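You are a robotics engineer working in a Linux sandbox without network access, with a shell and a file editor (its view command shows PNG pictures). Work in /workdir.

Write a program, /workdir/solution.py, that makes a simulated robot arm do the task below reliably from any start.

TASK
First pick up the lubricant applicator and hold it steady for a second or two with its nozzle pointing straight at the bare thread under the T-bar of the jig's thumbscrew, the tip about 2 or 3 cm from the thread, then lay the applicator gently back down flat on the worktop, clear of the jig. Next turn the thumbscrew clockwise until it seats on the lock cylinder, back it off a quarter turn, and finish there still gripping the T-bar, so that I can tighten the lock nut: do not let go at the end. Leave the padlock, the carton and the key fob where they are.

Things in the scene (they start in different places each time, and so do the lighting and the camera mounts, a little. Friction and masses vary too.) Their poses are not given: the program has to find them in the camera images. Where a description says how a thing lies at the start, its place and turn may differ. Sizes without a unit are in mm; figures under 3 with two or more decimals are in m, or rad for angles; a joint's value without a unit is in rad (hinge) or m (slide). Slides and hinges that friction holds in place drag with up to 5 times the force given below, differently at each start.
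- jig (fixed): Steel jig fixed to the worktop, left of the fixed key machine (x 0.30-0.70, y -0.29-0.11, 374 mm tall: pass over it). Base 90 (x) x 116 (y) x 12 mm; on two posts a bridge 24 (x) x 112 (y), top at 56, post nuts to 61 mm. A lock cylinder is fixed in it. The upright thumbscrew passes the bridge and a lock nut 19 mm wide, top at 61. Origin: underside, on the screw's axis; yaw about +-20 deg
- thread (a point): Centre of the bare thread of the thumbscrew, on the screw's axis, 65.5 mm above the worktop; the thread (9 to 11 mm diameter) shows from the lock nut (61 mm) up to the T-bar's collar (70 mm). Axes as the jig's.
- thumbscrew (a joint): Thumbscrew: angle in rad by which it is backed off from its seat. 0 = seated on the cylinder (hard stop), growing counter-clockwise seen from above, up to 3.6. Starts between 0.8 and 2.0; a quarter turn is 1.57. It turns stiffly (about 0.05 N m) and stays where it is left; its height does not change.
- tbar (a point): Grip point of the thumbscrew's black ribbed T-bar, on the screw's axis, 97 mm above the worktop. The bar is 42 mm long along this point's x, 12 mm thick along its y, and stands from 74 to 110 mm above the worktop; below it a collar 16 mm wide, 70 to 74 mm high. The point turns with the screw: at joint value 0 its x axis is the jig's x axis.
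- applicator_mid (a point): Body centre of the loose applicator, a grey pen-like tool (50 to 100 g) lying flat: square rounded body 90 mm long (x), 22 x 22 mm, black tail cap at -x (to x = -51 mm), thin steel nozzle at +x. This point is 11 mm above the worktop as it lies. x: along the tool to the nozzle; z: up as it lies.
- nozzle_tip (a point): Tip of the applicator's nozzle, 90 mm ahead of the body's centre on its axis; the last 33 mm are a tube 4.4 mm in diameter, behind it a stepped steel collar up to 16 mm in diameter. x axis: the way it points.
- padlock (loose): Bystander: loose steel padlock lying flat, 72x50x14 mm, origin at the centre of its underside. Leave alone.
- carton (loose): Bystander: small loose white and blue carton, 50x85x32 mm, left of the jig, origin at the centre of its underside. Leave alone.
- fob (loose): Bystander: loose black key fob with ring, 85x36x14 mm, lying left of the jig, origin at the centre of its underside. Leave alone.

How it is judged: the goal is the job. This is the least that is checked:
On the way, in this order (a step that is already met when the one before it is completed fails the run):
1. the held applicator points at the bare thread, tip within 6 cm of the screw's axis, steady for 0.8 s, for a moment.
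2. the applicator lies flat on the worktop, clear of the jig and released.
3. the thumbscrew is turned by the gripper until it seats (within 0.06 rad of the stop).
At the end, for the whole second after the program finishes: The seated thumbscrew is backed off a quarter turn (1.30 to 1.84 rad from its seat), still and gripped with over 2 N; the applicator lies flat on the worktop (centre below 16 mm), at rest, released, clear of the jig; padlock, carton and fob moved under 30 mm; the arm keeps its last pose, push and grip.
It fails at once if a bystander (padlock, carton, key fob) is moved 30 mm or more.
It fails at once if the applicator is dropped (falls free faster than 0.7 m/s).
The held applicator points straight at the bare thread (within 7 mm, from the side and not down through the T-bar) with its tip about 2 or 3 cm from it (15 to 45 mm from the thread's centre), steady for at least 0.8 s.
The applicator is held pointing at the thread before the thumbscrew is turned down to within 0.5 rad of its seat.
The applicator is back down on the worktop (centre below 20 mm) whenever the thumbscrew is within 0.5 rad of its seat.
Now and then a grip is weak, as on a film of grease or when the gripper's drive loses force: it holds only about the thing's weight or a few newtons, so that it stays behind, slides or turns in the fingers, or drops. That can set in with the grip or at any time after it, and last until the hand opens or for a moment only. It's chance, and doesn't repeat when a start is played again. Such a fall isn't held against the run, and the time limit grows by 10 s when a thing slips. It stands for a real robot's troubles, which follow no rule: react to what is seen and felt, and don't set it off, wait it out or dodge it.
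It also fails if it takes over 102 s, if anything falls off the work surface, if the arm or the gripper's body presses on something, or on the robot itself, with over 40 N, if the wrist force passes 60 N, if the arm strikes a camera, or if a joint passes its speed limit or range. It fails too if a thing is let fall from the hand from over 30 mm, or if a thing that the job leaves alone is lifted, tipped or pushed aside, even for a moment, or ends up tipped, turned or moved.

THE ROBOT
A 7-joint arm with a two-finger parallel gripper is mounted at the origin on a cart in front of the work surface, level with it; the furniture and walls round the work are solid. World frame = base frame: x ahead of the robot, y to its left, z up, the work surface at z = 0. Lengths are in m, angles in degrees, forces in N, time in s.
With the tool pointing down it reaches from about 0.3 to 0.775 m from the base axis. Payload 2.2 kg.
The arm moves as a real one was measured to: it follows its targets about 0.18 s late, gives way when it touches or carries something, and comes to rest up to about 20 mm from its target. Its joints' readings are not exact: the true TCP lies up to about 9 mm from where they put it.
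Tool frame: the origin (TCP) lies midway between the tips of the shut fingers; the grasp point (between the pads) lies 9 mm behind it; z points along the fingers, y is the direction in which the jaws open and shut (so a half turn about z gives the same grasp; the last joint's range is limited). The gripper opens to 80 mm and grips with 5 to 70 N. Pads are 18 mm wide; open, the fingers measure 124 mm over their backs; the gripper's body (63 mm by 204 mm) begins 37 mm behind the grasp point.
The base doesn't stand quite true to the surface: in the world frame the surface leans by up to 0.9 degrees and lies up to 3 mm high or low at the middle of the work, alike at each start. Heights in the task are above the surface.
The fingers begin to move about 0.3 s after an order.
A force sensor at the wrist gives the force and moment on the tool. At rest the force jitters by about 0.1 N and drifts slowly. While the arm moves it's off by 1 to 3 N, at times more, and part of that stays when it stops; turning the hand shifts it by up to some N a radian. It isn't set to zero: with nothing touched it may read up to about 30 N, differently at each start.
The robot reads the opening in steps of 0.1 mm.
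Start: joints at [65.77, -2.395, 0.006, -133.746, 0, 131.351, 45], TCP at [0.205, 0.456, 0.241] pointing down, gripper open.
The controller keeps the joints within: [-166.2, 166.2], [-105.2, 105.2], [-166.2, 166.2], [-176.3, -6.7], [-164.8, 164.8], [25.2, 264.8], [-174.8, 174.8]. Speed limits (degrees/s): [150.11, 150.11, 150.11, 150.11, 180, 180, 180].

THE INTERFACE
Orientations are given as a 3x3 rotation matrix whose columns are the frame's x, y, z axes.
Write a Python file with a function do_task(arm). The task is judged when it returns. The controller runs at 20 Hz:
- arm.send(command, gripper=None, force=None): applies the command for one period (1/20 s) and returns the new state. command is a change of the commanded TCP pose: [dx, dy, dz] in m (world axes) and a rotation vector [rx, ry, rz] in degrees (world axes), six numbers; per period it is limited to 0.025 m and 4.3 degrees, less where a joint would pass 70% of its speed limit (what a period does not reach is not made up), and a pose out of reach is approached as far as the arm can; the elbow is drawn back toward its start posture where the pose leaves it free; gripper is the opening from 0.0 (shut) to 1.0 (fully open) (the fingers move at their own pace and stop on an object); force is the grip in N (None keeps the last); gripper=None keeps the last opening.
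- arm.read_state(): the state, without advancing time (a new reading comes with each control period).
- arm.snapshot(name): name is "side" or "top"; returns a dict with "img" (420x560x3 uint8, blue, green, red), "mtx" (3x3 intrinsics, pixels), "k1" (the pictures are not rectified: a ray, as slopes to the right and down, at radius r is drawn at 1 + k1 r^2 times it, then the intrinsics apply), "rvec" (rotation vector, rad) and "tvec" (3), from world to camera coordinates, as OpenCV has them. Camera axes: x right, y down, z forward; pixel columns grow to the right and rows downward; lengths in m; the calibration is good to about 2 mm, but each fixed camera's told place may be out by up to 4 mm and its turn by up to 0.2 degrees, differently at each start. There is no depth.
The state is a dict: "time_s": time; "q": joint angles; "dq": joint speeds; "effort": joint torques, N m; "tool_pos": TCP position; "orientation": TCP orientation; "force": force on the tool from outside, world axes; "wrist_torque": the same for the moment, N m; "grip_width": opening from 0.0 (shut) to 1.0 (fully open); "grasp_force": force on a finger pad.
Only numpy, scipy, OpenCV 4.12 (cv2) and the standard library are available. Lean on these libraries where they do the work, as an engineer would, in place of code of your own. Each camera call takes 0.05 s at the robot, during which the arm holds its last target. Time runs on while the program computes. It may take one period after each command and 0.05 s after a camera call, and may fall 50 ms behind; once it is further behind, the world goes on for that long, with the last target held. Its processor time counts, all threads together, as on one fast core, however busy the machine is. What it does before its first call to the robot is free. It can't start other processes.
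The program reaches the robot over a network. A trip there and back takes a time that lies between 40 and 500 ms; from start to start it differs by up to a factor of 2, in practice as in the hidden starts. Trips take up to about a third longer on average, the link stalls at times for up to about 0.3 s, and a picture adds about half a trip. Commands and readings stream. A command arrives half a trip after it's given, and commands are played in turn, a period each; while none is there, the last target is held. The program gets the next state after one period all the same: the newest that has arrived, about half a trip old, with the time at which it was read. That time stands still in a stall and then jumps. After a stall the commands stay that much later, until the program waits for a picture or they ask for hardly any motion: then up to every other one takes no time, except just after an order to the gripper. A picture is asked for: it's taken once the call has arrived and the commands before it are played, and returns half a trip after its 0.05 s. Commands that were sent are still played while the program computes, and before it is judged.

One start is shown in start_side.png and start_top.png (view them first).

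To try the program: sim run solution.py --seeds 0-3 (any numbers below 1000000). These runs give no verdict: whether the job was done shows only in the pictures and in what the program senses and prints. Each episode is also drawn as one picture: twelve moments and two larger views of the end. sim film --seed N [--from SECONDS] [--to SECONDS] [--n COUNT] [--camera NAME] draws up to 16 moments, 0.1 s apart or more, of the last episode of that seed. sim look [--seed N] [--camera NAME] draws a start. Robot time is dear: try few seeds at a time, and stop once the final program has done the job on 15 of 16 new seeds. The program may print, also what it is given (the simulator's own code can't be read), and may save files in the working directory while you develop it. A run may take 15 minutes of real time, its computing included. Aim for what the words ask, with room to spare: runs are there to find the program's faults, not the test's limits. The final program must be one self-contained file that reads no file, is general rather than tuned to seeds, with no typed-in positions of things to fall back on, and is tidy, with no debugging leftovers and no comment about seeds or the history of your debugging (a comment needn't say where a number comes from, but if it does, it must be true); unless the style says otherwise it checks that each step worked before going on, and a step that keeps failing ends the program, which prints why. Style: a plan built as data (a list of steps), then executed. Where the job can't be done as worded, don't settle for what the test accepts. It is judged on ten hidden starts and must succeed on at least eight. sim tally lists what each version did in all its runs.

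View /workdir/start_side.png

View /workdir/start_top.png

```bash
cd /workdir; ls -la; sim --help; sim run --help; sim look --help; sim film --help; nproc; python3 -V
```

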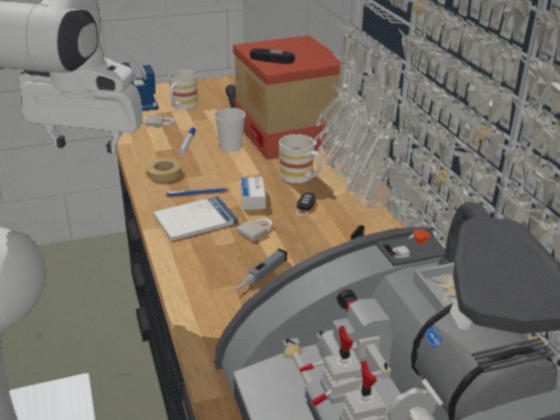

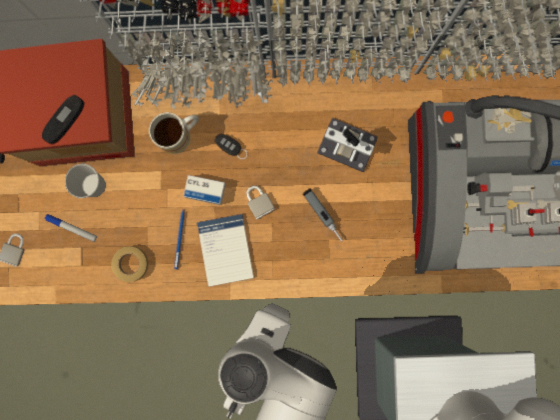

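```text
total 732
drwxr-xr-x  3 agent agent   4096 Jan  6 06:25 .
drwxr-xr-x 23 root  root    4096 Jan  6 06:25 ..
drwxr-xr-x  2 agent agent   4096 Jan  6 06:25 pics
-rw-r--r--  1 agent agent 361486 Jan  1  1970 start_side.png
-rw-r--r--  1 agent agent 370201 Jan  1  1970 start_top.png
usage: sim [-h] {run,look,film,tally} ...

positional arguments:
  {run,look,film,tally}

options:
  -h, --help            show this help message and exit
usage: sim run [-h] [--seeds SEEDS] [--film] program

positional arguments:
  program

options:
  -h, --help     show this help message and exit
  --seeds SEEDS
  --film
usage: sim look [-h] [--seed SEED] [--camera CAMERA]

options:
  -h, --help       show this help message and exit
  --seed SEED
  --camera CAMERA
usage: sim film [-h] [--seed SEED] [--from START] [--to STOP] [--n N]
                [--camera CAMERA]

options:
  -h, --help       show this help message and exit
  --seed SEED
  --from START
  --to STOP
  --n N
  --camera CAMERA
4
Python 3.13.15
```

```bash
cd /workdir; mkdir -p d; cat > cap.py <<'E'
import pickle,glob,numpy as np
def do_task(arm):
    n=len(glob.glob('/workdir/d/cap*.pkl'))
    s=arm.read_state()
    a={k:arm.snapshot(k) for k in('top','side')}
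    a['top2']=arm.snapshot('top')
    a['s']=s
    pickle.dump(a,open('/workdir/d/cap_%d.pkl'%int(abs(a['top']['tvec'].ravel()[0])*1e7),'wb'))
    print(int(abs(a['top']['tvec'].ravel()[0])*1e7),s)
    for k in('top','side'): print({j:v for j,v in a[k].items() if j!='img'})
    print(arm.read_state()['time_s'])
E
sim run cap.py --seeds 0-1; sim look --seed 2; ls pics d; python3 -c "import cv2,scipy,matplotlib"
```

```text
seed 0: ran (2.23 s)
  peaks (forces smoothed over 0.04 s; joint_speed as a share of its limit): {'wrist_N': 0.03, 'joint_speed': 0.0}
  printed:
    4138322 {'time_s': 0.0, 'q': array([ 6.57696790e+01, -2.01053051e+00,  6.01619402e-03, -1.33719733e+02,
           -1.27872421e-05,  1.31354412e+02,  4.50003801e+01]), 'dq': array([-0.04289113, -0.0365269 , -0.04072445,  0.00822163,  0.00716654,
            0.06740763,  0.00349637]), 'effort': array([ 2.55899524e-01, -2.81381326e+01,  2.37358839e-01,  2.11086595e+01,
            4.56380856e-01,  2.41259387e+00,  1.21700207e-02]), 'tool_pos': array([0.20497616, 0.45557469, 0.23805345]), 'orientation': array([[ 4.10309101e-01,  9.11942983e-01, -2.53722298e-03],
           [ 9.11925489e-01, -4.10316945e-01, -5.64856341e-03],
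           [-6.19223335e-03,  3.89866646e-06, -9.99980828e-01]]), 'force': array([  8.19592994,  15.91003307, -26.65934874]), 'wrist_torque': array([ 0.37653413, -0.49404532, -0.18270028]), 'grasp_force': 0.0, 'grip_width': 0.99927950310559}
    {'mtx': array([[619.94114031,   0.        , 281.75327874],
           [  0.        , 619.94114031, 203.6438594 ],
           [  0.        ,   0.        ,   1.        ]]), 'k1': -0.06324725468999624, 'rvec': array([ 2.17520031, -2.16677997,  0.09555229]), 'tvec': array([0.41383227, 0.52125826, 1.34957383])}
    {'mtx': array([[695.50220675,   0.        , 269.79441453],
           [  0.        , 695.50220675, 209.19211189],
           [  0.        ,   0.        ,   1.        ]]), 'k1': 0.05594996837600079, 'rvec': array([ 2.08274146, -0.35905072,  0.19209324]), 'tvec': array([-0.34050364,  0.34947977,  0.89865915])}
    0.825
seed 1: ran (2.33 s)
  peaks (forces smoothed over 0.04 s; joint_speed as a share of its limit): {'wrist_N': 0.03, 'joint_speed': 0.0}
  printed:
    4050538 {'time_s': 0.0, 'q': array([ 6.57698540e+01, -2.01037015e+00,  5.77216594e-03, -1.33719908e+02,
            3.66430495e-05,  1.31354875e+02,  4.50000342e+01]), 'dq': array([-0.03656894, -0.0204708 ,  0.0417608 ,  0.0456234 ,  0.01259355,
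            0.03459053,  0.0158827 ]), 'effort': array([ 2.56695536e-01, -2.81322095e+01,  2.40206280e-01,  2.11157102e+01,
            4.61657061e-01,  2.41486875e+00,  1.20772812e-02]), 'tool_pos': array([0.20497671, 0.45557471, 0.23805145]), 'orientation': array([[ 4.10305217e-01,  9.11944731e-01, -2.53703808e-03],
           [ 9.11927252e-01, -4.10313060e-01, -5.64619119e-03],
           [-6.18999416e-03,  3.06753290e-06, -9.99980842e-01]]), 'force': array([  2.41276845, -15.05523502,  -6.87144461]), 'wrist_torque': array([-0.16038534,  0.04910991, -0.19495925]), 'grasp_force': 0.0, 'grip_width': 0.99927950310559}
    {'mtx': array([[619.94114031,   0.        , 281.75327874],
           [  0.        , 619.94114031, 203.6438594 ],
           [  0.        ,   0.        ,   1.        ]]), 'k1': -0.06324725468999624, 'rvec': array([ 2.16522781, -2.20770746,  0.07514115]), 'tvec': array([0.4050538 , 0.48038883, 1.36156761])}
    {'mtx': array([[695.50220675,   0.        , 269.79441453],
           [  0.        , 695.50220675, 209.19211189],
           [  0.        ,   0.        ,   1.        ]]), 'k1': 0.05594996837600079, 'rvec': array([ 2.11924212, -0.34049271,  0.18860184]), 'tvec': array([-0.3531463 ,  0.33862077,  0.91654477])}
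    0.9
2 run
picture: /workdir/pics/look_1.png
d:
cap_4050538.pkl
cap_4138322.pkl

pics:
look_1.png
Traceback (most recent call last):
  File "<string>", line 1, in <module>
    import cv2,scipy,matplotlib
ModuleNotFoundError: No module named 'matplotlib'
```

```bash
cd /workdir; sim run cap.py --seeds 2-13 | grep -A1 -E "printed" | grep time_s | cut -c1-14; cat > v.py <<'E'
import pickle,glob,cv2,numpy as np
fs=sorted(glob.glob('d/cap_*.pkl'))
A=[pickle.load(open(f,'rb')) for f in fs]
for k in('top','side'):
  for a in A[:4]:
    R=cv2.Rodrigues(a[k]['rvec'])[0];print(k,-R.T@a[k]['tvec'])
cv2.imwrite('pics/a.png',np.vstack([np.hstack([cv2.resize(a['top']['img'][80:300,200:440],None,fx=2,fy=2,interpolation=cv2.INTER_CUBIC) for a in A[i:i+4]]) for i in(0,4,8)]))
cv2.imwrite('pics/b.png',np.vstack([np.hstack([cv2.resize(a['side']['img'][150:370,180:420],None,fx=2,fy=2,interpolation=cv2.INTER_CUBIC) for a in A[i:i+4]]) for i in(0,4,8)]))
E
python3 v.py
```

View /workdir/pics/a.png

View /workdir/pics/b.png

View /workdir/pics/look_1.png

```text
    4178451 {'
    4108584 {'
    4093185 {'
    4096316 {'
    3826188 {'
    3868601 {'
    4074435 {'
    4135533 {'
    3957096 {'
    4004371 {'
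    3831402 {'
    4191743 {'
top [0.37762205 0.37636707 1.41751063]
top [0.37456095 0.38757875 1.42057773]
top [0.39560566 0.40674066 1.38780377]
top [0.38136909 0.39303362 1.42127645]
side [ 0.13508635 -0.68195893  0.77952965]
side [ 0.15507449 -0.68773013  0.77532614]
side [ 0.13409944 -0.69494123  0.74981398]
side [ 0.14650686 -0.65632246  0.7557382 ]
```

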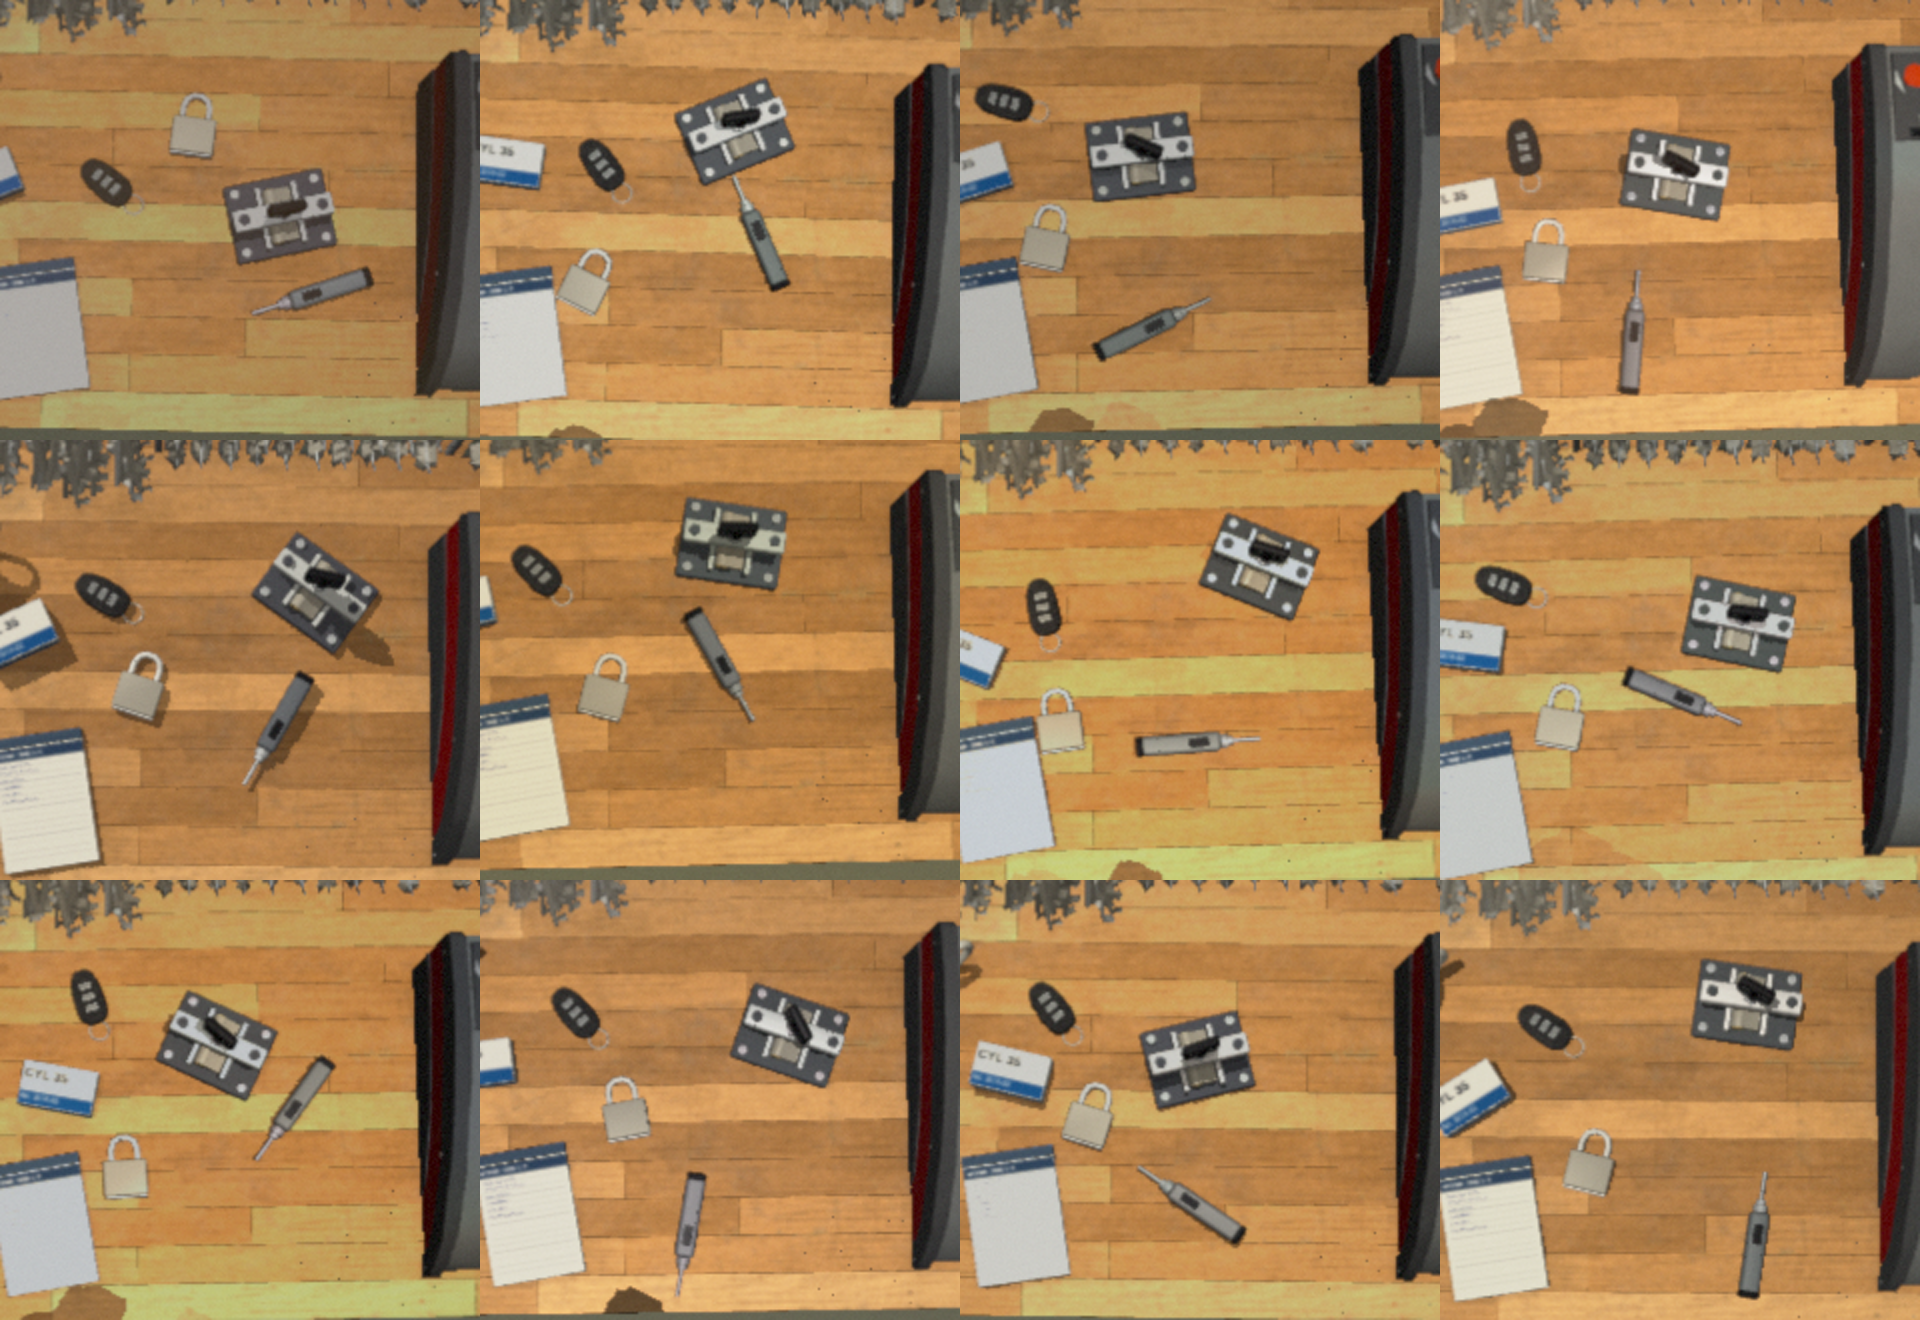

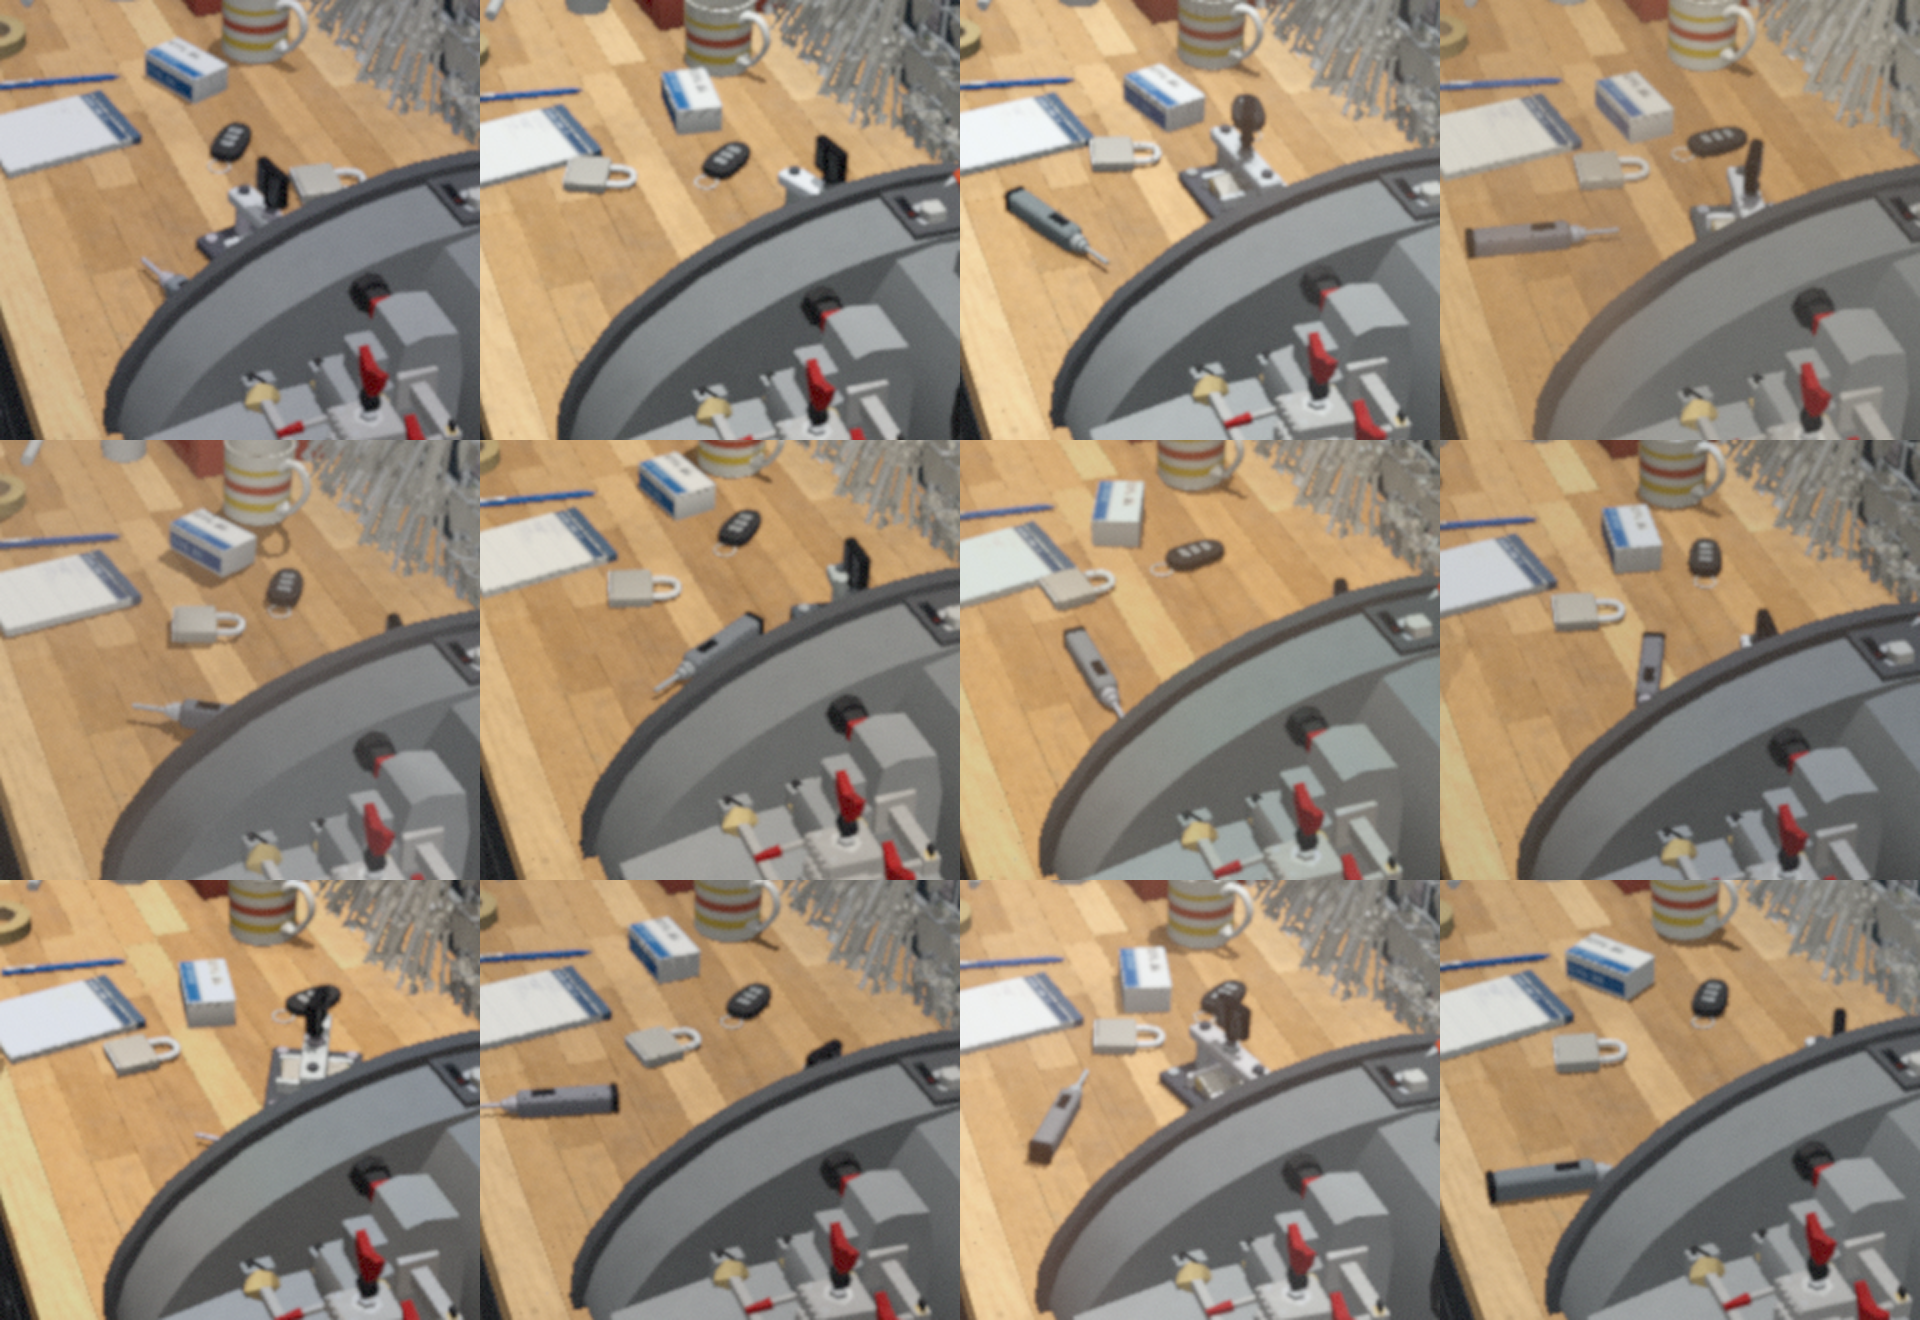

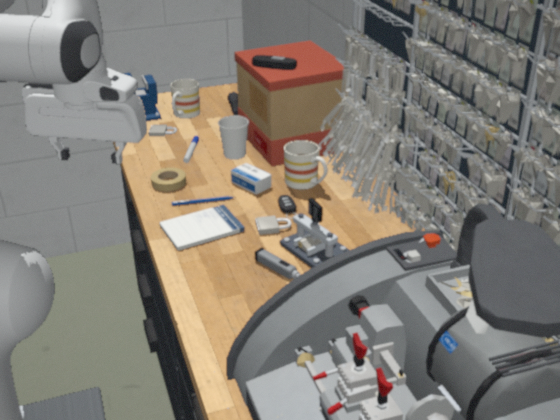

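```bash
cd /workdir; cat > v2.py <<'E'
import pickle,glob,cv2,numpy as np
fs=sorted(glob.glob('d/cap_*.pkl'))
A=[pickle.load(open(f,'rb')) for f in fs]
def ortho(c,x0,x1,y0,y1,z,res):
    X,Y=np.meshgrid(np.arange(x1,x0,-res),np.arange(y1,y0,-res),indexing='ij')
    P=np.stack([X,Y,X*0+z],-1)@cv2.Rodrigues(c['rvec'])[0].T+c['tvec']
    u=P[...,:2]/P[...,2:];u=u*(1+c['k1']*(u**2).sum(-1,keepdims=True))
    u=(u*c['mtx'][0,0]+c['mtx'][:2,2]).astype('f4')
    return cv2.remap(c['img'],u,None,cv2.INTER_CUBIC)
o=ortho(A[0]['top'],.2,.85,-.05,.85,0,.0005)
for x in np.arange(.2,.85,.1): cv2.line(o,(0,int((.85-x)/.0005)),(1800,int((.85-x)/.0005)),(255,255,0));cv2.putText(o,'%.1f'%x,(0,int((.85-x)/.0005)),0,.7,(0,255,0),2)
for y in np.arange(0,.85,.1): cv2.line(o,(int((.85-y)/.0005),0),(int((.85-y)/.0005),1800),(255,255,0));cv2.putText(o,'%.1f'%y,(int((.85-y)/.0005),20),0,.7,(0,255,0),2)
cv2.imwrite('pics/a.png',o)
cv2.imwrite('pics/b.png',np.vstack([np.hstack([ortho(a['top'],.33,.68,.12,.42,0.01,.0005) for a in A[i:i+3]]) for i in(1,8)]))
E
python3 v2.py
```

View /workdir/pics/a.png

View /workdir/pics/b.png

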